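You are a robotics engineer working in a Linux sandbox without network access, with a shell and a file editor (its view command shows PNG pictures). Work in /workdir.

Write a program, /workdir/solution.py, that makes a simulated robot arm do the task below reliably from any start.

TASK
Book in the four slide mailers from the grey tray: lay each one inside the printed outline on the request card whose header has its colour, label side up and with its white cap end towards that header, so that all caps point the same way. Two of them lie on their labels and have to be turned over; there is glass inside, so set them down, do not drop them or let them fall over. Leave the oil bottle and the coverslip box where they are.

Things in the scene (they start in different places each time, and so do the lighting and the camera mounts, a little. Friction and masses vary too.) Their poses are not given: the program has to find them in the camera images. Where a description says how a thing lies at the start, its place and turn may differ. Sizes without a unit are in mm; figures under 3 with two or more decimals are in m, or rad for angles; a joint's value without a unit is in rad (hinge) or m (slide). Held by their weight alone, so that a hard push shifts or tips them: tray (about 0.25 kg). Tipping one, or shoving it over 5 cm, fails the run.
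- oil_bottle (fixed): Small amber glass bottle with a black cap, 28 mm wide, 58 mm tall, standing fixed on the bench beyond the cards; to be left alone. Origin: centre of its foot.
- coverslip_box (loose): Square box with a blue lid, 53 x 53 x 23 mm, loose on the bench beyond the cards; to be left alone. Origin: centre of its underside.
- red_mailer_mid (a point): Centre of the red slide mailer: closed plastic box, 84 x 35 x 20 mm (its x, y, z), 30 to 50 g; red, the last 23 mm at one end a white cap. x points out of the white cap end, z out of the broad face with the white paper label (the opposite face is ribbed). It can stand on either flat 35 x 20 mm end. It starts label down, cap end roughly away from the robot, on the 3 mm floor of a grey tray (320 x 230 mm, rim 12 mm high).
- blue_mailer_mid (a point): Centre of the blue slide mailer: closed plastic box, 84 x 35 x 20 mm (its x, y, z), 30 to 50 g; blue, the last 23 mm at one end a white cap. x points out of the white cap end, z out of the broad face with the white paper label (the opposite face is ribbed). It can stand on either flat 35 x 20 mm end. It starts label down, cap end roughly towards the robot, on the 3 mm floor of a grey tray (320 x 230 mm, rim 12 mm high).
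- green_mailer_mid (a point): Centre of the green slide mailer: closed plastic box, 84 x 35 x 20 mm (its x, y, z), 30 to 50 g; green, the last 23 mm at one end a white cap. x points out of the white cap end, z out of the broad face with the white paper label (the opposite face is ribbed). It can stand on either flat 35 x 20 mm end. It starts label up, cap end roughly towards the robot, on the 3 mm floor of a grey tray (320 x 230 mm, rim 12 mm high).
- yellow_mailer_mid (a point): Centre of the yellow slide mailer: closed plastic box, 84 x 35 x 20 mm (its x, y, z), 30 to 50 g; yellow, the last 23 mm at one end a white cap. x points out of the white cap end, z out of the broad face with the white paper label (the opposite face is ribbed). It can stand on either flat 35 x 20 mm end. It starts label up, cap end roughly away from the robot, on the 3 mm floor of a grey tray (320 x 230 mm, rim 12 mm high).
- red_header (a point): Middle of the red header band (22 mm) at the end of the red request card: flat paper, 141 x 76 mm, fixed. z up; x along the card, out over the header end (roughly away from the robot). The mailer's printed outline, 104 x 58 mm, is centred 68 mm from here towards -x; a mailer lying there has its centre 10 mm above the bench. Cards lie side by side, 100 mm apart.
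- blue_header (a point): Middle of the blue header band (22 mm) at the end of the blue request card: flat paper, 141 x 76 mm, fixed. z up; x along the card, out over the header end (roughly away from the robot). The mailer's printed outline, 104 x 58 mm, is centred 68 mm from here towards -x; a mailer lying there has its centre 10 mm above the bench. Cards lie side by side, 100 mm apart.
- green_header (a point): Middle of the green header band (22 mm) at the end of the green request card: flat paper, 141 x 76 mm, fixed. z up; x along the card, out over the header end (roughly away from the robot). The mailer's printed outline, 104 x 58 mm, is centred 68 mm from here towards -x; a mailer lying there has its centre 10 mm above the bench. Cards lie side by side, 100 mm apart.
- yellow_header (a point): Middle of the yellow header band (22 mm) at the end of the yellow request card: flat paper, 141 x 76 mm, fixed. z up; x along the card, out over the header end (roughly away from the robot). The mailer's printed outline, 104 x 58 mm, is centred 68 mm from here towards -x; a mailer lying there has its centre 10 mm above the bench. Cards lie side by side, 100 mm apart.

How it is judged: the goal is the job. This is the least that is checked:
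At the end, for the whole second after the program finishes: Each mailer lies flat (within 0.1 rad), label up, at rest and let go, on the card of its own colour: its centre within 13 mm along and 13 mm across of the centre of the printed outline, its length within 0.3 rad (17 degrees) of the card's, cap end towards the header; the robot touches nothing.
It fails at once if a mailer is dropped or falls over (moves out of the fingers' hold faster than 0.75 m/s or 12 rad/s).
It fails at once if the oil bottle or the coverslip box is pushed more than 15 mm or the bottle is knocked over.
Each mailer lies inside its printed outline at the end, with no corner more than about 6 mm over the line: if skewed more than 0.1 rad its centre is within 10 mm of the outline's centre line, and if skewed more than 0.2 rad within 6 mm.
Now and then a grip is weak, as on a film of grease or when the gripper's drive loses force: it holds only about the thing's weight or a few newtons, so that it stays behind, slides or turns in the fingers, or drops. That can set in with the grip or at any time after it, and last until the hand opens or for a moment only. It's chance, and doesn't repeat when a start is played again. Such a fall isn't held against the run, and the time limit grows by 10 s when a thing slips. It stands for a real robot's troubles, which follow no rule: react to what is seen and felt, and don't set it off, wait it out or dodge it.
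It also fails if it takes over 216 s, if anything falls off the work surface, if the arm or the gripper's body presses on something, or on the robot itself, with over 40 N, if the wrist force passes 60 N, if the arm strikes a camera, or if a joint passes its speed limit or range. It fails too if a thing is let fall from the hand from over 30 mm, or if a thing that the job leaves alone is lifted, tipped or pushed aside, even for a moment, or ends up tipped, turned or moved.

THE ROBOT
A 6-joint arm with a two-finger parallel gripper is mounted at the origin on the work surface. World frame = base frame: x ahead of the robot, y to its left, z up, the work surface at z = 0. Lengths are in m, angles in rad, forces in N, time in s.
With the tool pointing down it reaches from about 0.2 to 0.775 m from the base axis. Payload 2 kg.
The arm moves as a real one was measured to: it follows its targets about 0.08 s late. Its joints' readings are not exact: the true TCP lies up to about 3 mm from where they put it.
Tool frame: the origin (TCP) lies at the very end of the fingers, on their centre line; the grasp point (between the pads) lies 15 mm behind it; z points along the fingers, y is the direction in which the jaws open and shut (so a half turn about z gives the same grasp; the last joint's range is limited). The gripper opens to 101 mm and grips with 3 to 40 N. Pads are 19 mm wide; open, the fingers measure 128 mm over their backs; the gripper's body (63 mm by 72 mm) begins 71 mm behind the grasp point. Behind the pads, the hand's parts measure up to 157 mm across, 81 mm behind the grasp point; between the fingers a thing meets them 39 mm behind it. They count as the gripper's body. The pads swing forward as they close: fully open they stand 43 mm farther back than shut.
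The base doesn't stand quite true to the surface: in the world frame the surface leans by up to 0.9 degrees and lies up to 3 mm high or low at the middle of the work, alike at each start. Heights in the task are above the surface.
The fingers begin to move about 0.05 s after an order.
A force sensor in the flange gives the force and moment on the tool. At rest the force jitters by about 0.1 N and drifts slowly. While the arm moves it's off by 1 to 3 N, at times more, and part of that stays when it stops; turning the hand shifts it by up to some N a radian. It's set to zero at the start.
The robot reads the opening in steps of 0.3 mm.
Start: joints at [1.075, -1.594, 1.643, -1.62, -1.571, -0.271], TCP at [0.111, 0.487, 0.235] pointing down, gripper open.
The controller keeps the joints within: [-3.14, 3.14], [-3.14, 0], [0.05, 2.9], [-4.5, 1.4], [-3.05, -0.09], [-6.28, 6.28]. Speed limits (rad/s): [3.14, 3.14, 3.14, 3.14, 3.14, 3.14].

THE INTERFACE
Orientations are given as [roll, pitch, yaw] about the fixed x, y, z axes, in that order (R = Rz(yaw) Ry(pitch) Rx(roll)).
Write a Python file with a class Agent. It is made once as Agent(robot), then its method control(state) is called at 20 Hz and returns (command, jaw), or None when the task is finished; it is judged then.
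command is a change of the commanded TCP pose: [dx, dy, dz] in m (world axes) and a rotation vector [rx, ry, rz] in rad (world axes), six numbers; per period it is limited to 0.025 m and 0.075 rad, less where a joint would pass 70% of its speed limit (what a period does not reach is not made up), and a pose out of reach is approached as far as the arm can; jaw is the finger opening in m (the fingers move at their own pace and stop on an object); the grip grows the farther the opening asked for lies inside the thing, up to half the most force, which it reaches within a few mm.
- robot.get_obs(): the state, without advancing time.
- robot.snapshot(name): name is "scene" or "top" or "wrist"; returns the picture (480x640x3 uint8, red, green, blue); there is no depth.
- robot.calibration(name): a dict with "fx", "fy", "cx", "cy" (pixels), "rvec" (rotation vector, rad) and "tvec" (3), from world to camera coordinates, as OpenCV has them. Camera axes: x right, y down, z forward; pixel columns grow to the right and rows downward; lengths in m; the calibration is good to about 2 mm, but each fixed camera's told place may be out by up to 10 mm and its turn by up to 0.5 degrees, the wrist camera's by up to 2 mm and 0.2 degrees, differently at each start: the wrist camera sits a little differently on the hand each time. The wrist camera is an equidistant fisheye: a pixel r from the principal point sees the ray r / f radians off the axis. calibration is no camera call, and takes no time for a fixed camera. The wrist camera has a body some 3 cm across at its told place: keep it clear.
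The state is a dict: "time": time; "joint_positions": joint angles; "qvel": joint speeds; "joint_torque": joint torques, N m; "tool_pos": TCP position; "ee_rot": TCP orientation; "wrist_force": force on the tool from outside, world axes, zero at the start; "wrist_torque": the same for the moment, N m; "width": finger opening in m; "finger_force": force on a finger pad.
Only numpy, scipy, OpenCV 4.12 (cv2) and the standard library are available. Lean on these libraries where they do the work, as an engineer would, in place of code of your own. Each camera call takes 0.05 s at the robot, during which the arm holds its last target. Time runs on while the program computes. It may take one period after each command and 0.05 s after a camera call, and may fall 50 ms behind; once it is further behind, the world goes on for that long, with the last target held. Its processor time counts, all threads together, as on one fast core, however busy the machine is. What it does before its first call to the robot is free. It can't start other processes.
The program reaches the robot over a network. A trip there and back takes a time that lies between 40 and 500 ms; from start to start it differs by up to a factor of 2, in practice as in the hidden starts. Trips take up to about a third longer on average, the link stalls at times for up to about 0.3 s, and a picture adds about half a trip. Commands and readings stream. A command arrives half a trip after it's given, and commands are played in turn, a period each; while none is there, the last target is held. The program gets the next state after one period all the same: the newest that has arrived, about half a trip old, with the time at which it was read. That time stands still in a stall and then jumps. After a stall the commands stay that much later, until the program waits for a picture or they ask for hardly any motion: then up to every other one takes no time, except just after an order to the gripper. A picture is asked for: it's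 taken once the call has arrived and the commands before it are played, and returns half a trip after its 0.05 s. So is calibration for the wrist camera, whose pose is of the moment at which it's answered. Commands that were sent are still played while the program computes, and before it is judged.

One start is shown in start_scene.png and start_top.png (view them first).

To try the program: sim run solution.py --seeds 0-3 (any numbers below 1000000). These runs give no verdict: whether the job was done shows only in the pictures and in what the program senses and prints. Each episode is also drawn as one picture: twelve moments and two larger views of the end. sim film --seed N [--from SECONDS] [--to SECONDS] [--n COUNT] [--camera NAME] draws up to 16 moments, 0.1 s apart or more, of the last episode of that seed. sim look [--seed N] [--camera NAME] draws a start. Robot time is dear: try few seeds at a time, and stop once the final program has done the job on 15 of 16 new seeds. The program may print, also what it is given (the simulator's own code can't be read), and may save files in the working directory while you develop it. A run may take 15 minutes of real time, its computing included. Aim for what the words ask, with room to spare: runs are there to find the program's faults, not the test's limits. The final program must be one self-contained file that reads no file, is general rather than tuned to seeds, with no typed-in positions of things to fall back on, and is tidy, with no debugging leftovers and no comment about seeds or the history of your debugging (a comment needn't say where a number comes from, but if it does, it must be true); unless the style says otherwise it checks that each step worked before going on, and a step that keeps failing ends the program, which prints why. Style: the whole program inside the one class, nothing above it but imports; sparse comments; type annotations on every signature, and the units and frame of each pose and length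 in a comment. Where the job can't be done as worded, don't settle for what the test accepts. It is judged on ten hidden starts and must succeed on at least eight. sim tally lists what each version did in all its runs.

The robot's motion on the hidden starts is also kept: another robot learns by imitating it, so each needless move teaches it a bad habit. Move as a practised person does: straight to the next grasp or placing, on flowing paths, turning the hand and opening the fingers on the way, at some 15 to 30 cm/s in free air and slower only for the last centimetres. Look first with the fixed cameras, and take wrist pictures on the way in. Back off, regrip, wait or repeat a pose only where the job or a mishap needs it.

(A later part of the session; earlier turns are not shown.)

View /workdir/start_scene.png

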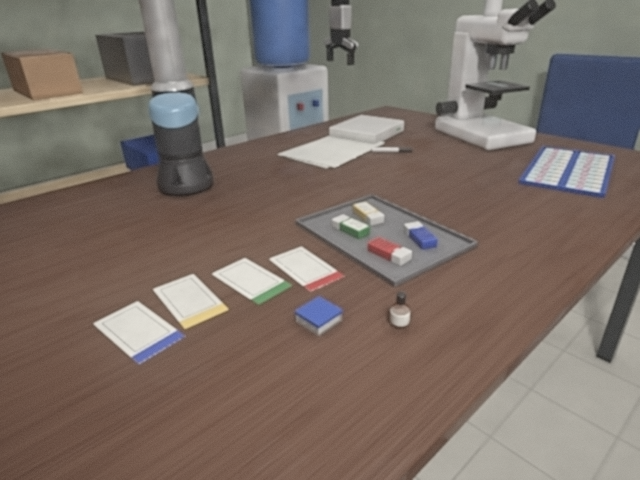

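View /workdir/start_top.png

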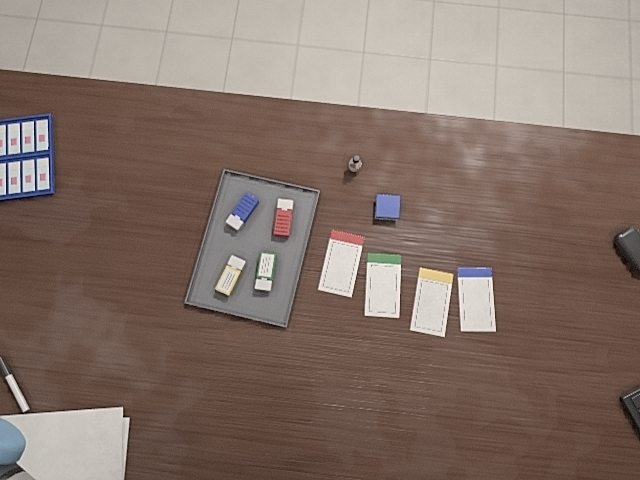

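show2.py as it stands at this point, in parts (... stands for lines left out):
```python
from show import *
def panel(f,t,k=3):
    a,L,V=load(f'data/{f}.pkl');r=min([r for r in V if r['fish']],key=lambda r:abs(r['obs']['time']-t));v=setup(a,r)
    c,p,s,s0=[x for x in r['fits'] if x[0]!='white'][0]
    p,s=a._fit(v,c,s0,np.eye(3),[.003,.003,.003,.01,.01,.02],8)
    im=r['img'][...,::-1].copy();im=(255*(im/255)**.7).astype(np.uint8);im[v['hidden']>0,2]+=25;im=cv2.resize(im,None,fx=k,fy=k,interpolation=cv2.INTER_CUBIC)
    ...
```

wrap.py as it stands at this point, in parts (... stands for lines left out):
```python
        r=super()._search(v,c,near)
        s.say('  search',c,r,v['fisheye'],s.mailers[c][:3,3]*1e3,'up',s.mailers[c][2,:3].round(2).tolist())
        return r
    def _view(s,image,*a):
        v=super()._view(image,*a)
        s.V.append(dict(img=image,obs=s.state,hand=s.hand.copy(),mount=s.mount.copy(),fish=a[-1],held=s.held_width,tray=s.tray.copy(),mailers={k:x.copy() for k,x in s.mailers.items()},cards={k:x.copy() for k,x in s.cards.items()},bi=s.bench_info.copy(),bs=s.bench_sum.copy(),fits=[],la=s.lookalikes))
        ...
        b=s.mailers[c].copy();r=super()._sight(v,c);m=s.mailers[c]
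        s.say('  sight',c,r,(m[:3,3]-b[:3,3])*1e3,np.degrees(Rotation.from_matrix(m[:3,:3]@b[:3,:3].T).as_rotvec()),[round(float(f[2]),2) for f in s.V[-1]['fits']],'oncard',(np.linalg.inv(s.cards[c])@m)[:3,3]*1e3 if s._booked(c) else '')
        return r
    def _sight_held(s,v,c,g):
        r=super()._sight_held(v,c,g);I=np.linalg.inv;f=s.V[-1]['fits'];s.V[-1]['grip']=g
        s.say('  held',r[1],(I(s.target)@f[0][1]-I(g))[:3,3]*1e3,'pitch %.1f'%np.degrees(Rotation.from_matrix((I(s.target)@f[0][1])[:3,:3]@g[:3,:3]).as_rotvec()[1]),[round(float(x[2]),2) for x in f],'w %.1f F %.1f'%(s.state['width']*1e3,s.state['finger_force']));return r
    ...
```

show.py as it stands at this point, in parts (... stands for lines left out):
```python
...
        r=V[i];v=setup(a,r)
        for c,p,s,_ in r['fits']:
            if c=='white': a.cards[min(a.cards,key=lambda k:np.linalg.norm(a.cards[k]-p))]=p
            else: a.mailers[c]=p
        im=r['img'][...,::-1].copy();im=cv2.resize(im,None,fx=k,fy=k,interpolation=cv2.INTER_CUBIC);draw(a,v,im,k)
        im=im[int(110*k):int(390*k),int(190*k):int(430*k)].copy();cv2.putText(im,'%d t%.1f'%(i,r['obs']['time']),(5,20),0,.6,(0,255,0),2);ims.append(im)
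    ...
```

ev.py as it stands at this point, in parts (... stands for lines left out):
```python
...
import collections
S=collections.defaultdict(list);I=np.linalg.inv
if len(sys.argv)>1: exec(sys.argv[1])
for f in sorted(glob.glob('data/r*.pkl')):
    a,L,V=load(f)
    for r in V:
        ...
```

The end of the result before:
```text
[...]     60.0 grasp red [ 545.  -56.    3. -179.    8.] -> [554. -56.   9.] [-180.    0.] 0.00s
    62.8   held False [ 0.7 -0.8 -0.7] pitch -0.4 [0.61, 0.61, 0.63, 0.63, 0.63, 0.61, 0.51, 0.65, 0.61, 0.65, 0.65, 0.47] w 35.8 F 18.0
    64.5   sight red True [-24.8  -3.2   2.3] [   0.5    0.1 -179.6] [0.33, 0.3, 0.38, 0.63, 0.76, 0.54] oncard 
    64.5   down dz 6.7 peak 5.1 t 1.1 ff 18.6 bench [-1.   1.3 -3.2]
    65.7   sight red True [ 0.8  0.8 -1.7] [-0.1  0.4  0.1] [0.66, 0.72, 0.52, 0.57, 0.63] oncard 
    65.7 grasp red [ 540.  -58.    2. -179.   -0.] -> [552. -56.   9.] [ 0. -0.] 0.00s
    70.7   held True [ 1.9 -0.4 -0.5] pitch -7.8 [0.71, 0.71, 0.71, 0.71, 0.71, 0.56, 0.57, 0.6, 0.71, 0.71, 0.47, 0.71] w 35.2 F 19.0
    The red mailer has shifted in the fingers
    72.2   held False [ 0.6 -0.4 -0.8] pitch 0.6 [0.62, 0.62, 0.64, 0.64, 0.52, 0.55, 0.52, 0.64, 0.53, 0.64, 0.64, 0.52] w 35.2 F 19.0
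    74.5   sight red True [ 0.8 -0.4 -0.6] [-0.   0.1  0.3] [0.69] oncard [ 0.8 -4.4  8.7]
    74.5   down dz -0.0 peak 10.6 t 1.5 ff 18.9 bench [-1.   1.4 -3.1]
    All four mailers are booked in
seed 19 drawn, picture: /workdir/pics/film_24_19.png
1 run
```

```bash
cd /workdir; cat > show3.py <<'E'
from show import *
def raw(f,t,k=2):
    a,L,V=load(f'data/{f}.pkl');r=min([r for r in V if r['fish']],key=lambda r:abs(r['obs']['time']-t));v=setup(a,r)
    im=cv2.resize(r['img'][...,::-1],None,fx=k,fy=k,interpolation=cv2.INTER_CUBIC);a.mailers={};draw(a,v,im,k)
    im=im[120*k:390*k,190*k:430*k].copy();cv2.putText(im,'%s %.1f'%(f,t),(5,20),0,.6,(0,255,0),2);return im
x=sys.argv[1:];ims=[];f=None
for w in x:
    if w[0]=='r': f=w
    else: ims.append(raw(f,float(w)))
ims+=[0*ims[0]]*(-len(ims)%4)
cv2.imwrite('m.png',np.vstack([np.hstack(ims[i:i+4]) for i in range(0,len(ims),4)]))
E
python3 show3.py r59925 23.2 24.4 33.4 52.2 62 66.7 r124 47.1 48.7 50.4 53.2 57.6 74.5
```

View /workdir/m.png

View /workdir/pics/film_24_19.png

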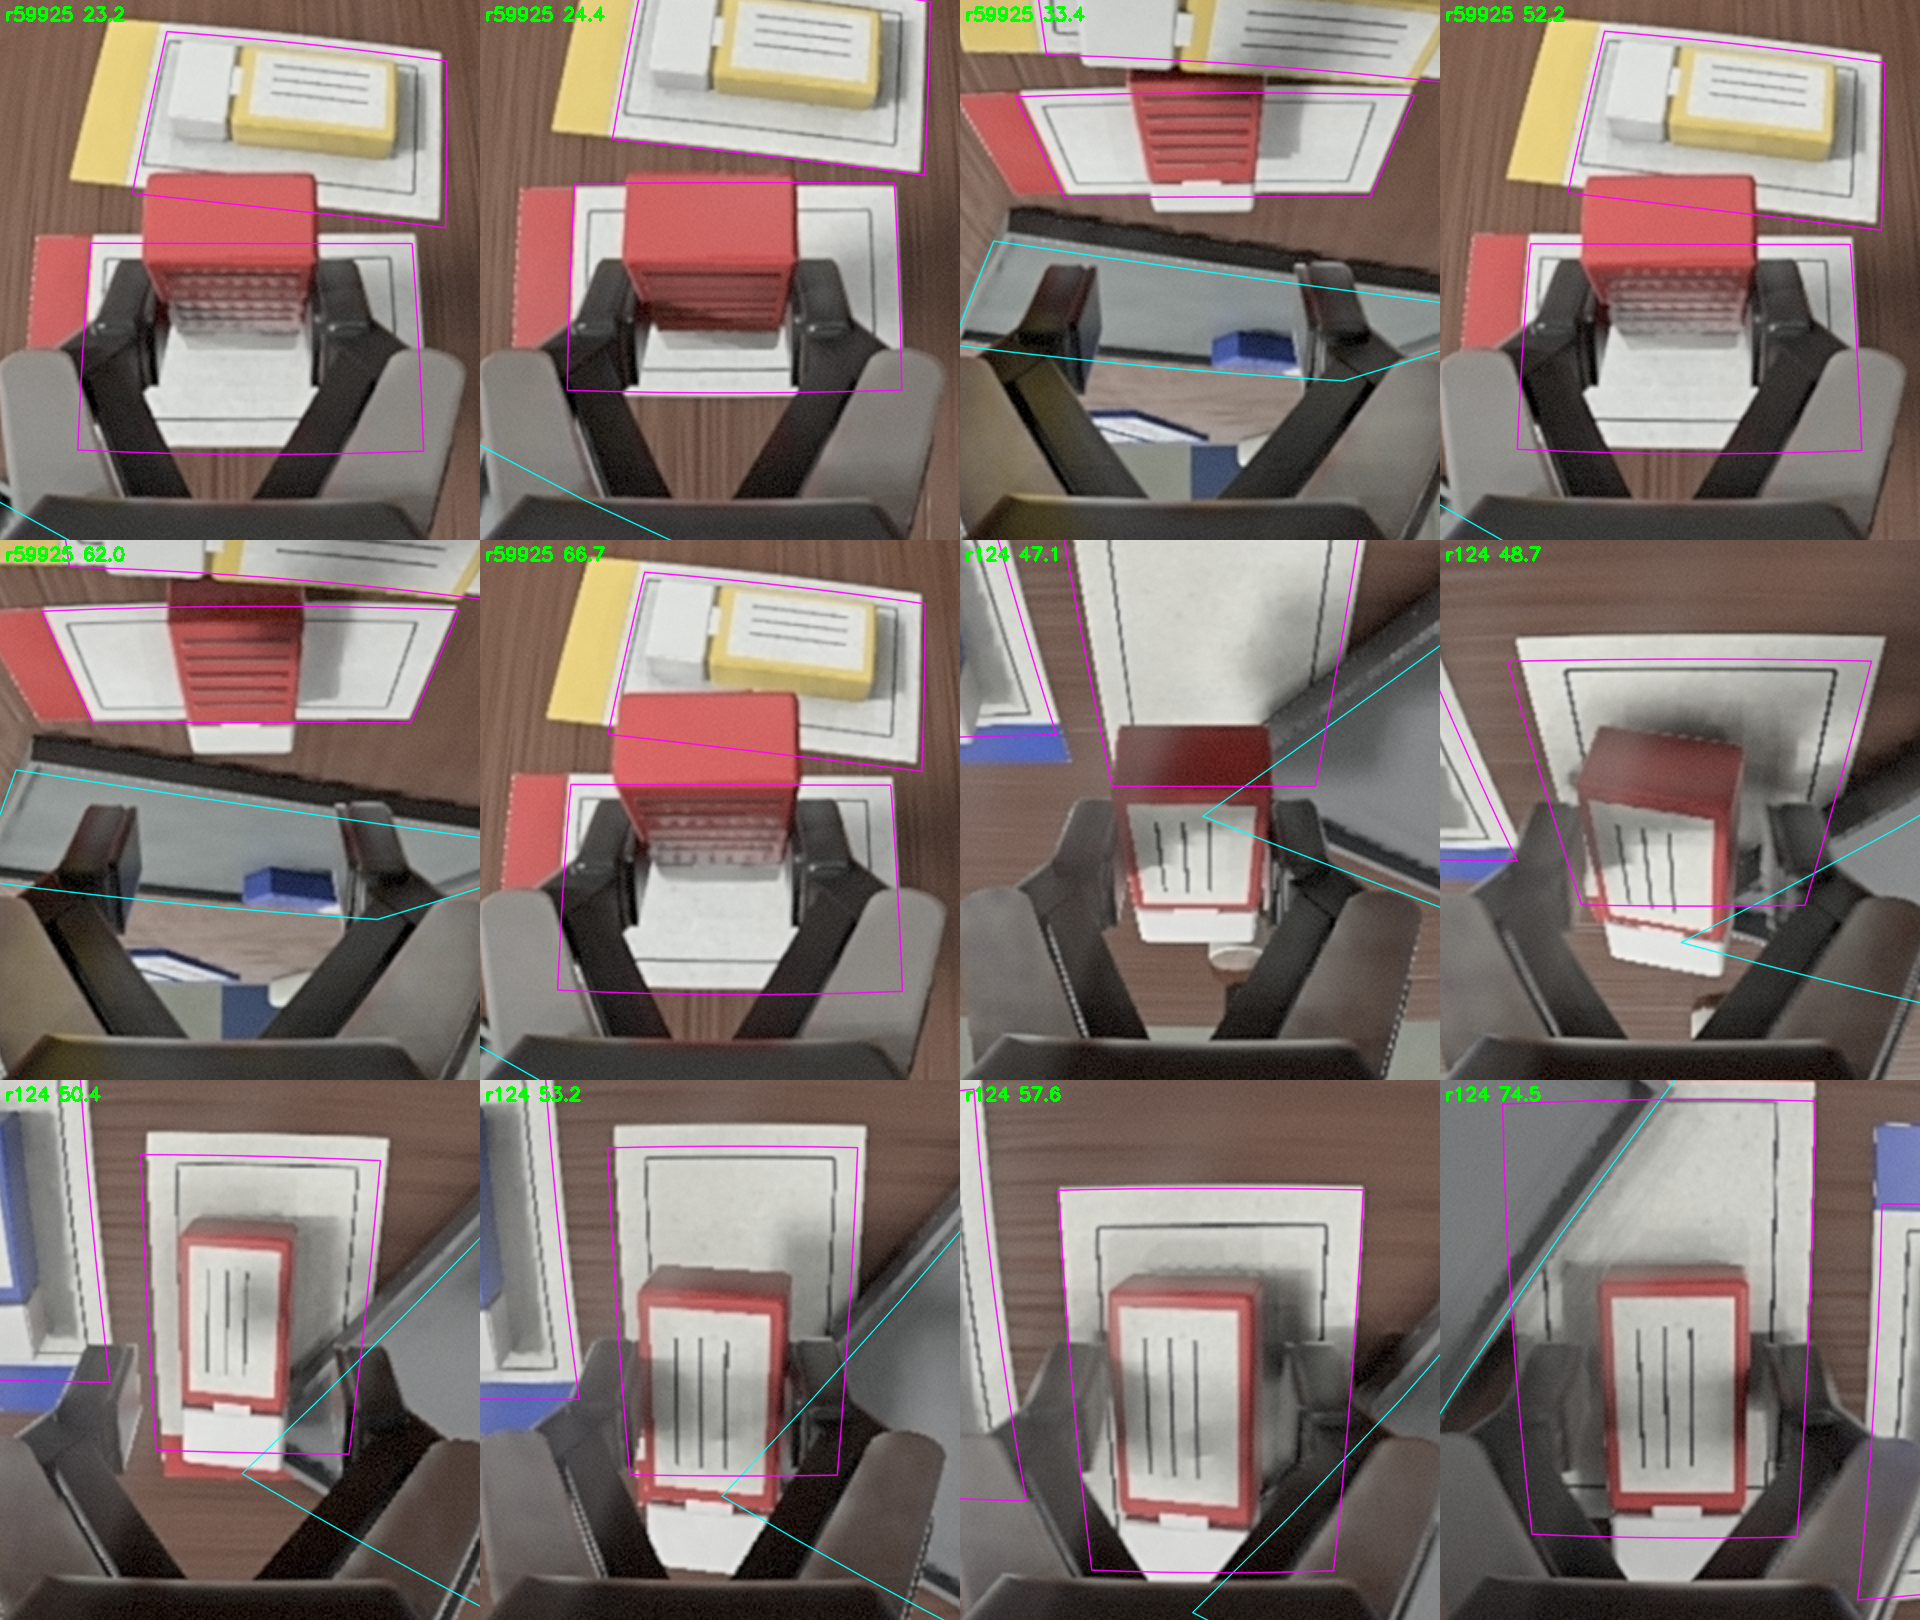

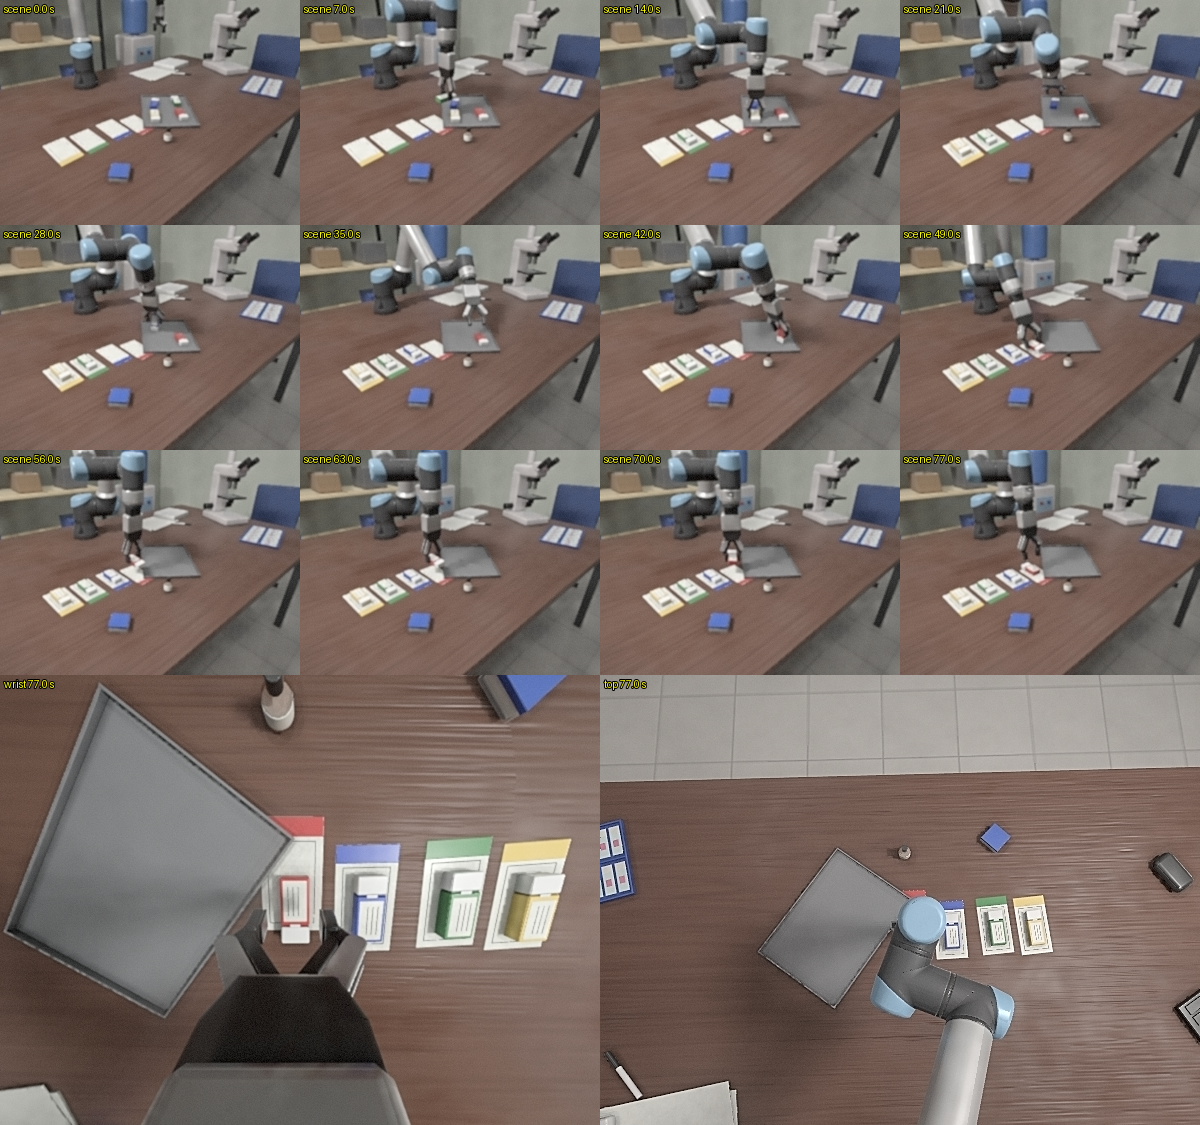

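```bash
cd /workdir; python3 - <<'E'
from ed import Ed
e=Ed()
# support
e.r('''        return moved(change), min(agrees[group].sum() / (counts[group].sum() + 1) for group in (lengthwise, ~lengthwise))''','''        along, across = (agrees[group].sum() / (counts[group].sum() + 1) for group in (lengthwise, ~lengthwise))
        return moved(change), float(min(across, 0.5 + 0.5 * along))''')
e.r("The support is the share of edge points that agree, lengthwise or crosswise, whichever is less.","The support is the share of edge points that agree, with the crosswise ones counting most.")
# tray model
e.r('''The colour "white" stands for a card's paper, any other for a mailer.''','''The colour "white" stands for a card's paper, "grey" for the tray, any other for a mailer.''')
e.r('''        else:
            slant = eye''','''        elif colour == "grey":
            for a, b in sides(self._corners(self.TRAY)):
                top = np.array([0, 0, self.TRAY_RIM * ((eye - a) @ (a + b) < 0)])
                lines.append((a + top, b + top, a + b, "tray"))
        else:
            slant = eye''')
e.r('''            for point in np.linspace(a, b, int(np.linalg.norm(b - a) / (0.005 if kind == "paper" else 0.0025)) + 3)[2:-2]:
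                if kind != "body" or point[0] < self.TAB[0] or abs(point[1]) > self.TAB[2] + 0.002:
                    rows.append((point, (b - a) / np.linalg.norm(b - a), out / np.linalg.norm(out)))
                    kinds.append(kind)
        return np.array(rows), np.array(kinds)''','''            length, spacing = np.linalg.norm(b - a), {"paper": 0.005, "tray": 0.008}.get(kind, 0.0025)  # m
            points = np.linspace(a, b, int(length / spacing) + 3)[2:-2]
            if kind == "body":
                points = points[(points[:, 0] < self.TAB[0]) | (np.abs(points[:, 1]) > self.TAB[2] + 0.002)]
            rows.append(np.stack(np.broadcast_arrays(points, (b - a) / length, out / np.linalg.norm(out)), axis=1))
            kinds += [kind] * len(points)
        return np.concatenate(rows), np.array(kinds)''')
e.r('''("paper", "label", "body")],
                         [darkens, darkens - fades, fades]''','''("paper", "label", "body", "tray")],
                         [darkens, darkens - fades, fades, fades]''')
e.r('''if colour == "white" else 0.989''','''if colour in ("white", "grey") else 0.989''')
e.span("        white = self._tint(bench, \"white\")","        outside = self._tray_margin(grid",'''        white, grey = self._tint(bench, "white"), self._tint(bench, "grey")
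        for colour in self.COLOURS:
            layers = [(self._tint(bench, colour), self.HEADER), (white, self.PAPER)]
            score, self.cards[colour] = self._match_flat(grid, layers, np.linspace(-0.45, 0.45, 7))
            if score < 0.04:
                raise RuntimeError(f"the {colour} card cannot be found")
            grey[self._covers(grid, self.cards[colour], self.PAPER)] = 0
        score, tray = self._match_flat(grid, [(grey, self.TRAY)], np.arange(-np.pi / 2, np.pi / 2, 0.15))
        if score < 0.1:
            raise RuntimeError("the tray cannot be found")
        flat = [0.01, 0.01, 0.0005, 0.001, 0.001, 0.2]
        self.tray = self._fit(view, "grey", tray, np.eye(3), flat, 9)[0]
        beside_tray = self._without(view, [self._tray_box()])
        for colour, card in self.cards.items():
            self.cards[colour] = self._fit(beside_tray, "white", card, np.eye(3), flat, 5)[0]
''')
e.span("    def _hide","    def _project",'''    def _without(self, view: View, solids: Iterable[np.ndarray]) -> View:
        """The view with what lies behind these convex solids (corner points, m, world frame) marked as hidden."""
        hidden = view["hidden"].copy()
        for corners in solids:
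            points = np.linspace(corners[:, None], corners[None], 5).reshape(-1, 3)  # the fisheye bends edges
            cv2.fillConvexPoly(hidden, cv2.convexHull(self._project(view, points).round().astype(np.int32)), 1)
        return {**view, "hidden": hidden}

    def _tray_box(self) -> np.ndarray:
        return self._apply(self.tray, np.vstack([self._corners(self.TRAY, z) for z in (0.0, self.TRAY_RIM)]) * 1.02)

    def _mailer_box(self, pose: np.ndarray) -> np.ndarray:
        return self._apply(pose, (self.HALF + 0.001) * np.array(list(product((1, -1), repeat=3))))

''')
e.r('''        for part in parts:
            self._hide(view, self._apply(self.target, np.array(part)))
        return view
''','''        return self._without(view, [self._apply(self.target, np.array(part)) for part in parts])
''')
e.span("    def _sight_cards","    def _correct_rough",'''    def _sight_tray(self, view: View) -> None:
        before = self.tray
        if any(pose is before for pose in self.rough):
            start = before.copy()
            start[2, 3] = self._bench(before[:2, 3])
            tray, support = self._fit(view, "grey", start, np.eye(3), [0.005, 0.005, 0.001, 0.003, 0.003, 0.01], 12)
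            if support > 0.6:
                self.tray = tray
                self._correct_rough(before, tray)

    def _sight_cards(self, view: View, colour: str) -> None:
        """Measures the card of this colour if the hand is over it, and any unmeasured card in plain view."""
        view = self._without(view, [self._tray_box(), *map(self._mailer_box, self.mailers.values())])
        for other in sorted(self.COLOURS, key=lambda c: np.linalg.norm(self.cards[c][:2, 3] - self.hand[:2])):
            before = self.cards[other]
            rough = any(pose is before for pose in self.rough)
            outline = self._apply(before, self._edges("white", view["eye"])[0][:, 0])
            shown = 1 - self._sample(view["hidden"], self._project(view, outline)[None], 1.0).mean()
            ray = view["eye"] - before[:3, 3]
            plain = shown > 0.65 and np.linalg.norm(ray) < min(0.42, 2 * ray[2])
            below = other == colour and shown > 0.25 and np.linalg.norm(before[:2, 3] - self.hand[:2]) < 0.08
            if below or (rough and plain):
                start = before.copy()
                start[2, 3] = self._bench(before[:2, 3])
                doubt, reach = (0.008, 14) if rough else (0.003, 9)  # m, pixels
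                card, support = self._fit(view, "white", start, np.eye(3), [doubt, doubt, 0.002, 0.005, 0.005, 0.02], reach)
                if support > 0.7:
                    self.cards[other] = card
                    self._learn_bench(card[:2, 3], card[2, 3], 0.002)
                    self._correct_rough(before, card)

''')
e.r('''        self._sight_cards(view, colour)
        if self._booked''','''        self._sight_tray(view)
        self._sight_cards(view, colour)
        if self._booked''')
e.r('''        box = 1.1 * self.HALF * np.array(list(product((1, -1), repeat=3)))  # m, mailer frame
        self._hide(view, self._apply(self.target @ np.linalg.inv(grip), box))
''','''        self.mailers[colour] = self.target @ np.linalg.inv(grip)
''')
# sighting
e.r('''        before = self.mailers[colour]
        if self._astride(colour, self.hand):''','''        before = self.mailers[colour]
        distance = np.linalg.norm(before[:3, 3] - view["eye"])
        view = self._without(view, [self._mailer_box(pose) for pose in self.mailers.values()
                                    if np.linalg.norm(pose[:3, 3] - view["eye"]) < distance - 0.03])
        if self._astride(colour, self.hand):''')
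e.r("            if support > 0.65:\n                self.mailers","            if support > 0.65 and self._tab_contrast(view, colour, pose) > 0.1:\n                self.mailers")
e.r('''        if support < 0.85:
            leaning''','''        waist = np.array(list(product(np.linspace(-1, 1, 9), (-1, 0, 1), (-1, 1)))) * self.HALF
        waist = self._apply(pose, waist) * [1, 1, 0] + [0, 0, self._floor(pose[:2, 3]) + 0.008]  # m, world frame
        if support < 0.85 and self._distance(waist, colour).min() < 0.004:
            leaning''')
e.span("    def _best_fit","    def _sight_held",'''    def _best_fit(self, view: View, colour: str, starts: Iterable[np.ndarray], axes: np.ndarray,
                  sigmas: list[float], margin: float = 0.1) -> tuple[np.ndarray, float]:
        """The fit that explains the picture best, with its support; others must beat the first by `margin`."""
        fits = []
        for start in starts:
            pose, support = self._fit(view, colour, start, axes, sigmas, 9)
            points, normals, found, clear, kinds, _ = self._find_edges(view, colour, pose, 3)
            misfit = np.sum((self._project(view, self._apply(pose, points)) - found) * normals, axis=1)
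            cap = ((clear & (np.abs(misfit) < 1.5))[kinds == "cap"].sum() + 2) / ((kinds == "cap").sum() + 5)
            tab = self._tab_contrast(view, colour, pose)
            likeness = self._match_mailer(view, colour, pose[None], 0.0015, reach=0.0, cap_weight=0.0)[0][0]
            fits.append((support + 0.6 * cap + tab + 2 * likeness + margin * (not fits), pose, support))
            if len(fits) == 1 and min(support, likeness) > 0.85 and tab > 0.25:
                break
        return max(fits, key=lambda fit: fit[0])[1:]

    def _tab_contrast(self, view: View, colour: str, pose: np.ndarray) -> float:
        """How clearly the cap's tab notches the coloured part where `pose` puts it, from 0 to 0.5; 0.15 if out of sight."""
        eye = self._apply(np.linalg.inv(pose), view["eye"])
        spots = [[(x, y, np.sign(eye[2]) * self.HALF[2]) for y in (-0.011, 0.011, -0.002, 0.002)]
                 for x in (0.016, 0.017, 0.018)]  # beside the tab and on it, m, mailer frame
        pixels = self._project(view, self._apply(pose, np.array(spots)))
        if abs(eye[2]) < 0.45 * np.linalg.norm(eye) or self._sample(view["hidden"], pixels, 1.0).any():
            return 0.15
        tint = self._tint(self._sample(view["image"], pixels), colour)
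        return float(np.clip(0.7 * (1 - tint[:, 2:].mean() / (tint[:, :2].mean() + 0.05)) * (tint.max() > 0.1), 0, 0.5))

''')
e.r("        if support < 0.75 or differs(pose):","        if support < 0.45 or differs(pose):")
e.r("[expected, *guesses[:10]], axes, sigmas)","[expected, *guesses[:10]], axes, sigmas, margin=0.25)")
e.r("slipped = support > 0.5 and differs(pose)","slipped = support > 0.6 and differs(pose)")
# goal
e.span("    def _goal","    def _resting_goal",'''    def _goal(self, colour: str) -> np.ndarray:
        """The mailer's pose in its outline: in the middle, unless the tray reaches over the card."""
        card = self.cards[colour]
        shifts = np.array(list(product(np.linspace(-0.007, 0.007, 5), np.linspace(-0.008, 0.008, 7), [0])))  # m, card frame
        footprint = np.array(list(product(np.linspace(-1, 1, 15), (-1, 1), [0]))) * self.HALF
        room = self._tray_margin(self._apply(card, shifts[:, None] + footprint)[..., :2]).min(axis=1)
        shift = shifts[np.argmax(np.minimum(room, 0.014) - 0.3 * np.linalg.norm(shifts, axis=1))]
        turn = Rotation.from_euler("z", np.arctan2(card[1, 0], card[0, 0])).as_matrix()
        return self._rested(turn, self._apply(card, shift)[:2])

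''')
e.span("    def _booked","    def _urgency",'''    def _booked(self, colour: str) -> bool:
        """Whether the mailer lies flat, label up, cap to the header and inside its outline."""
        on_card = np.linalg.inv(self.cards[colour]) @ self.mailers[colour]
        corners = self._apply(on_card, self._corners((-self.HALF[0], self.HALF[0], self.HALF[1])))  # m, card frame
        turn = Rotation.from_matrix(on_card[:3, :3]).as_rotvec()
        return bool(np.all(np.abs(corners[:, :2]) < self.OUTLINE) and np.all(np.abs(turn) < 0.08))

''')
e.r("    TRAY = (-0.160","    OUTLINE = np.array([0.052, 0.029])  # half sizes, m, card frame\n    TRAY = (-0.160")
e.r("# likewise, tray frame","# x from, x to, half width, m, tray frame")
e.r('''        spot = (self.state["tool_pos"] if self.held_width else self.mailers[colour][:3, 3])[:2].copy()  # m, world
''','''        spot = (self.state["tool_pos"] if self.held_width else self.mailers[colour][:3, 3])[:2].copy()  # m, world frame
''')
e.save()
s=open('wrap.py').read()
s=s.replace("if x[0]","if x[0]").replace("    def _view(","""    def _sight_tray(s,v):
        b=s.tray;super()._sight_tray(v)
        if s.tray is not b: s.say('  tray',(s.tray-b)[:3,3]*1e3,round(s.V[-1]['fits'][-1][2],2))
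    def _sight_cards(s,v,c):
        b=dict(s.cards);n=len(s.V[-1]['fits']);super()._sight_cards(v,c)
        if len(s.V[-1]['fits'])>n: s.say('    cards',*[(k[0],((s.cards[k]-b[k])[:3,3]*1e3).round(1).tolist()) for k in b if s.cards[k] is not b[k]],[round(f[2],2) for f in s.V[-1]['fits'][n:]])
    def _view(""",1)
open('wrap.py','w').write(s)
for f in ('show.py','show2.py','ev.py','ev2.py'):
    s=open(f).read().replace("x[0]!='white'","x[0] not in ('white','grey')").replace("            else: a.mailers[c]=p","            elif c=='grey': a.tray=p\n            else: a.mailers[c]=p");open(f,'w').write(s)
E
cat > ev3.py <<'E'
from show import *
I=np.linalg.inv;T=[];ims=[]
for f in sorted(glob.glob('data/r*.pkl')):
    a,L,V=load(f);a.robot=Fake(dict(top=V[0]['img']));a._survey();tray=a.tray.copy();cards=dict(a.cards);m0=dict(a.mailers)
    for i,r in enumerate(V):
        if not r['fish']: continue
        fs=[x for x in r['fits'] if x[0] not in ('white','grey')];c=fs[0][0]
        v=setup(a,r)
        if i==1:
            a.tray=tray;a.cards=cards;a.mailers=m0;a.rough=[tray,*cards.values(),*m0.values()];a._sight(v,c);b=a.tray.copy();a._sight_tray(v);print(f,'tray',(a.tray-b)[:3,3]*1e3,a._fit(v,'grey',a.tray,np.eye(3),[.005]*6,5)[1])
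            im=r['img'][...,::-1].copy();draw(a,v,im);ims.append(im);a.rough=[]
        elif not r['held'] and len(fs)==1:
            p=fs[0][1];fl=np.diag([-1,-1,1,1.]);fl[0,3]=a.CAP_X-.042
            q,s=a._fit(v,c,p@fl,np.eye(3),[.002,.002,.002,.008,.008,.03],8);p,s0=a._fit(v,c,p,np.eye(3),[.002,.002,.002,.008,.008,.03],8);T.append((a._tab_contrast(v,c,p),a._tab_contrast(v,c,q),s0,s))
            if T[-1][0]<.15 or T[-1][1]>.1 and s>.65 or s0<.65: print(f,i,c,np.round(T[-1],2),round(r['hand'][4],1))
cv2.imwrite('m.png',np.vstack([np.hstack(ims[i:i+3]) for i in range(0,9,3)]))
E
python3 ev3.py; python3 ev2.py | grep -v "^data" | grep -v -E "r4254|r124"
```

View /workdir/m.png

```text
data/r10299.pkl tray [ 0.461 -0.704 -2.01 ] 0.9230769230769231
data/r124.pkl tray [ 0.626 -0.211 -2.461] 0.8979591836734694
data/r124.pkl 9 blue [0.5  0.15 0.98 0.74] 0.9
data/r124.pkl 11 blue [0.5  0.15 0.94 0.76] -0.7
data/r124.pkl 28 red [0.   0.5  0.69 0.83] -0.1
data/r22530.pkl tray [ 1.522 -1.581 -3.484] 0.8934426229508197
data/r22530.pkl 3 yellow [0.44 0.   0.65 0.54] 0.0
data/r22530.pkl 9 blue [0.15 0.15 0.9  0.74] -0.8
data/r22530.pkl 16 red [0.5  0.15 0.9  0.79] -0.6
data/r30559.pkl tray [ 1.712  0.384 -2.094] 0.975
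data/r30559.pkl 9 red [0.5  0.19 0.94 0.74] 0.8
data/r38710.pkl tray [-0.269 -1.185 -2.02 ] 0.875
data/r38710.pkl 9 blue [0.5  0.12 0.95 0.74] 0.8
data/r4254.pkl tray [-0.241 -0.832 -1.909] 0.8571428571428571
data/r4254.pkl 5 green [0.15 0.15 0.93 0.89] -0.8
data/r4254.pkl 6 green [0.15 0.15 0.93 0.89] 0.0
data/r4254.pkl 11 yellow [0.5  0.04 0.57 0.53] 0.0
data/r4254.pkl 27 red [0.5  0.15 0.98 0.74] 0.8
data/r4254.pkl 29 red [0.5  0.15 0.92 0.74] -0.8
data/r43109.pkl tray [ 0.488 -1.174 -3.417] 0.9230769230769231
data/r43109.pkl 9 red [0.5  0.15 0.97 0.65] 0.9
data/r43109.pkl 11 red [0.5  0.15 0.97 0.74] -0.7
data/r45431.pkl tray [-0.773 -1.042 -3.895] 0.9285714285714286
data/r45431.pkl 3 yellow [0.5  0.22 0.83 0.67] -0.0
data/r45431.pkl 11 red [0.5  0.15 0.86 0.76] 1.0
data/r45431.pkl 13 red [0.5  0.15 0.98 0.74] -0.6
data/r49386.pkl tray [ 0.952  2.289 -4.147] 0.8666666666666667
data/r49386.pkl 9 red [0.5  0.15 0.89 0.74] 0.9
data/r49386.pkl 11 red [0.5  0.15 0.95 0.76] -0.7
data/r49386.pkl 12 blue [0.5  0.09 0.59 0.59] -0.8
data/r59925.pkl tray [ 1.908 -0.922 -2.78 ] 0.9411764705882353
data/r59925.pkl 30 red [0.5  0.15 0.97 0.88] -0.6
held data/r10299.pkl 2 green 0.25 False 14 [-7.  0.  4.] 0.0
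held data/r10299.pkl 8 blue -0.4 False 23 [-3.  0.  7.] -0.8
held data/r10299.pkl 13 red 0.8 True 39 [-7.  0. 18.] 0.8
held data/r10299.pkl 13 red -1.3 False 74 [ -2.   0. -11.] 0.8
held data/r22530.pkl 8 blue 0.25 True 50 [-12.   0.  -9.] 0.8
held data/r22530.pkl 8 blue -0.4 True 29 [  4.   0. -11.] 0.8
held data/r22530.pkl 8 blue 0.8 False 46 [4. 0. 2.] 0.8
held data/r22530.pkl 8 blue -1.3 True 8 [-15.   0. -14.] 0.8
held data/r22530.pkl 13 red 0.25 False 14 [-6.  0.  2.] -0.8
held data/r22530.pkl 13 red -0.4 True 16 [8. 0. 3.] -0.8
refine data/r22530.pkl 14 red 0 True 1.0 [1.   0.93 0.93 1.  ]
refine data/r22530.pkl 14 red 1 True 1.0 [1.   0.93 0.93 1.  ]
held data/r30559.pkl 2 green 0.25 False 14 [-3.  0. -5.] 0.0
held data/r30559.pkl 2 green -1.3 False 74 [-8.  0. -2.] 0.0
held data/r30559.pkl 8 red 0.25 False 14 [ 8.  0. -5.] -0.8
held data/r30559.pkl 8 red -1.3 False 74 [-17.   0.   1.] -0.8
held data/r30559.pkl 10 red -1.3 False 74 [  6.   0. -13.] -0.8
held data/r30559.pkl 13 blue -0.4 False 23 [-0.  0. -2.] -0.8
held data/r38710.pkl 8 blue 0.25 True 6 [1. 0. 8.] -1.1
held data/r38710.pkl 13 red -0.4 False 23 [-3.  0. -2.] 1.0
held data/r38710.pkl 13 red 0.8 True 7 [-0.  0.  4.] 1.0
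held data/r43109.pkl 2 green -1.3 True 51 [  3.   0. -17.] 0.0
held data/r43109.pkl 5 yellow 0.25 False 14 [-1.  0.  2.] 0.0
held data/r43109.pkl 8 red 0.25 False 14 [-4.  0. -4.] -0.8
held data/r43109.pkl 8 red -0.4 True 26 [16.  0.  4.] -0.8
held data/r43109.pkl 8 red 0.8 True 26 [16.  0.  4.] -0.8
held data/r43109.pkl 8 red -1.3 True 26 [16.  0.  4.] -0.8
held data/r43109.pkl 13 blue -0.4 False 23 [-0.  0. -1.] 0.8
held data/r43109.pkl 13 blue 0.8 True 5 [-2.  0.  8.] 0.8
held data/r43109.pkl 13 blue -1.3 True 10 [-3.  0.  8.] 0.8
held data/r43109.pkl 15 blue 0.25 False 14 [-3.  0. -3.] 0.6
held data/r45431.pkl 10 red 0.25 False 14 [8. 0. 1.] -0.8
held data/r45431.pkl 15 blue 0.25 True 6 [-2.  0.  4.] 0.8
held data/r45431.pkl 15 blue -0.4 False 23 [ 0.  0. -6.] 0.8
held data/r45431.pkl 15 blue 0.8 True 7 [-2.  0.  5.] 0.8
held data/r45431.pkl 15 blue -1.3 False 74 [ 3.  0. -8.] 0.8
held data/r45431.pkl 17 blue 0.8 False 46 [ 2.  0. -3.] 0.4
held data/r49386.pkl 8 red 0.25 False 14 [ 3.  0. -4.] -0.8
held data/r49386.pkl 13 blue -0.4 True 30 [  1.   0. -15.] 0.8
held data/r49386.pkl 13 blue 0.8 True 29 [-5.  0. 14.] 0.8
held data/r49386.pkl 13 blue -1.3 False 74 [ -8.   0. -11.] 0.8
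held data/r49386.pkl 16 blue 0.8 False 46 [-6.  0. -7.] 0.5
held data/r59925.pkl 2 green 0.25 False 14 [-7.  0.  3.] 0.0
held data/r59925.pkl 8 red 0.25 False 14 [ 7.  0. -3.] -0.8
held data/r59925.pkl 8 red -0.4 True 17 [10.  0.  4.] -0.8
held data/r59925.pkl 8 red 0.8 True 18 [10.  0.  3.] -0.8
held data/r59925.pkl 8 red -1.3 True 9 [5. 0. 5.] -0.8
held data/r59925.pkl 9 red 0.25 False 14 [ 7.  0. -8.] -0.6
held data/r59925.pkl 9 red -0.4 True 8 [-4.  0. -6.] -0.6
held data/r59925.pkl 9 red 0.8 True 8 [-4.  0. -5.] -0.6
held data/r59925.pkl 9 red -1.3 True 8 [-4.  0. -5.] -0.6
held data/r59925.pkl 10 red 0.25 False 14 [7. 0. 2.] -0.8
held data/r59925.pkl 10 red -0.4 True 17 [10.  0.  3.] -0.8
held data/r59925.pkl 10 red 0.8 True 6 [3. 0. 4.] -0.8
held data/r59925.pkl 10 red -1.3 True 10 [ 8.  0. -4.] -0.8
refine data/r59925.pkl 11 red 0 False 1.0 [1. 1. 1. 1.]
refine data/r59925.pkl 11 red 1 False 1.0 [1. 1. 1. 1.]
refine data/r59925.pkl 13 red 0 True 0.8 [ 1. -1. -1.  1.]
refine data/r59925.pkl 13 red 1 True 0.8 [ 1. -1. -1.  1.]
refine data/r59925.pkl 13 red 2 True 0.8 [ 1. -1. -1.  1.]
refine data/r59925.pkl 13 red 3 True 0.8 [ 1. -1. -1.  1.]
held data/r59925.pkl 14 red 0 True 17 [10.  0. -3.] -1.1
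held data/r59925.pkl 14 red 0.25 True 17 [10.  0. -3.] -1.1
held data/r59925.pkl 14 red -0.4 True 17 [10.  0. -3.] -1.1
held data/r59925.pkl 14 red 0.8 True 17 [10.  0. -3.] -1.1
held data/r59925.pkl 14 red -1.3 True 17 [10.  0. -3.] -1.1
held data/r59925.pkl 20 red 0.25 True 9 [4. 0. 6.] -0.8
held data/r59925.pkl 20 red -0.4 True 7 [3. 0. 4.] -0.8
held data/r59925.pkl 20 red -1.3 True 7 [3. 0. 4.] -0.8
held data/r59925.pkl 21 red 0.25 True 25 [-15.   0.  -6.] -0.3
held data/r59925.pkl 21 red -0.4 False 23 [-12.   0.   6.] -0.3
held data/r59925.pkl 21 red 0.8 True 25 [-15.   0.  -6.] -0.3
held data/r59925.pkl 21 red -1.3 True 25 [-15.   0.  -6.] -0.3
refine data/r59925.pkl 22 red 0 True 1.0 [ 1.   -0.99 -0.99  1.  ]
refine data/r59925.pkl 22 red 1 True 1.0 [ 1.   -0.99 -0.99  1.  ]
refine data/r59925.pkl 24 red 0 False 0.8 [1. 1. 1. 1.]
refine data/r59925.pkl 24 red 1 False 0.8 [1. 1. 1. 1.]
refine data/r59925.pkl 24 red 2 False 0.8 [1. 1. 1. 1.]
refine data/r59925.pkl 24 red 3 False 0.8 [1. 1. 1. 1.]
held data/r59925.pkl 25 red 0 True 1 [ 7.  0. -7.] -0.8
held data/r59925.pkl 25 red 0.25 True 4 [ 8.  0. -4.] -0.8
held data/r59925.pkl 25 red -0.4 True 7 [ 9.  0. -2.] -0.8
held data/r59925.pkl 25 red 0.8 True 4 [ 8.  0. -4.] -0.8
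held data/r59925.pkl 25 red -1.3 True 9 [10.  0.  1.] -0.8
held data/r59925.pkl 26 red 0 True 5 [-2.  0. -4.] -0.6
held data/r59925.pkl 26 red 0.25 True 8 [-4.  0. -6.] -0.6
held data/r59925.pkl 26 red -0.4 True 8 [-4.  0. -6.] -0.6
held data/r59925.pkl 26 red 0.8 True 8 [-4.  0. -6.] -0.6
held data/r59925.pkl 26 red -1.3 True 8 [-4.  0. -6.] -0.6
held data/r59925.pkl 27 red 0.25 False 14 [ 1.  0. -2.] -0.8
held data/r59925.pkl 27 red -1.3 True 8 [5. 0. 4.] -0.8
held data/r59925.pkl 32 blue 0.25 True 6 [-1.  0.  4.] 0.8
held data/r59925.pkl 34 blue 0.8 False 46 [-1.  0. -4.] 0.6
108 405 5 49
```

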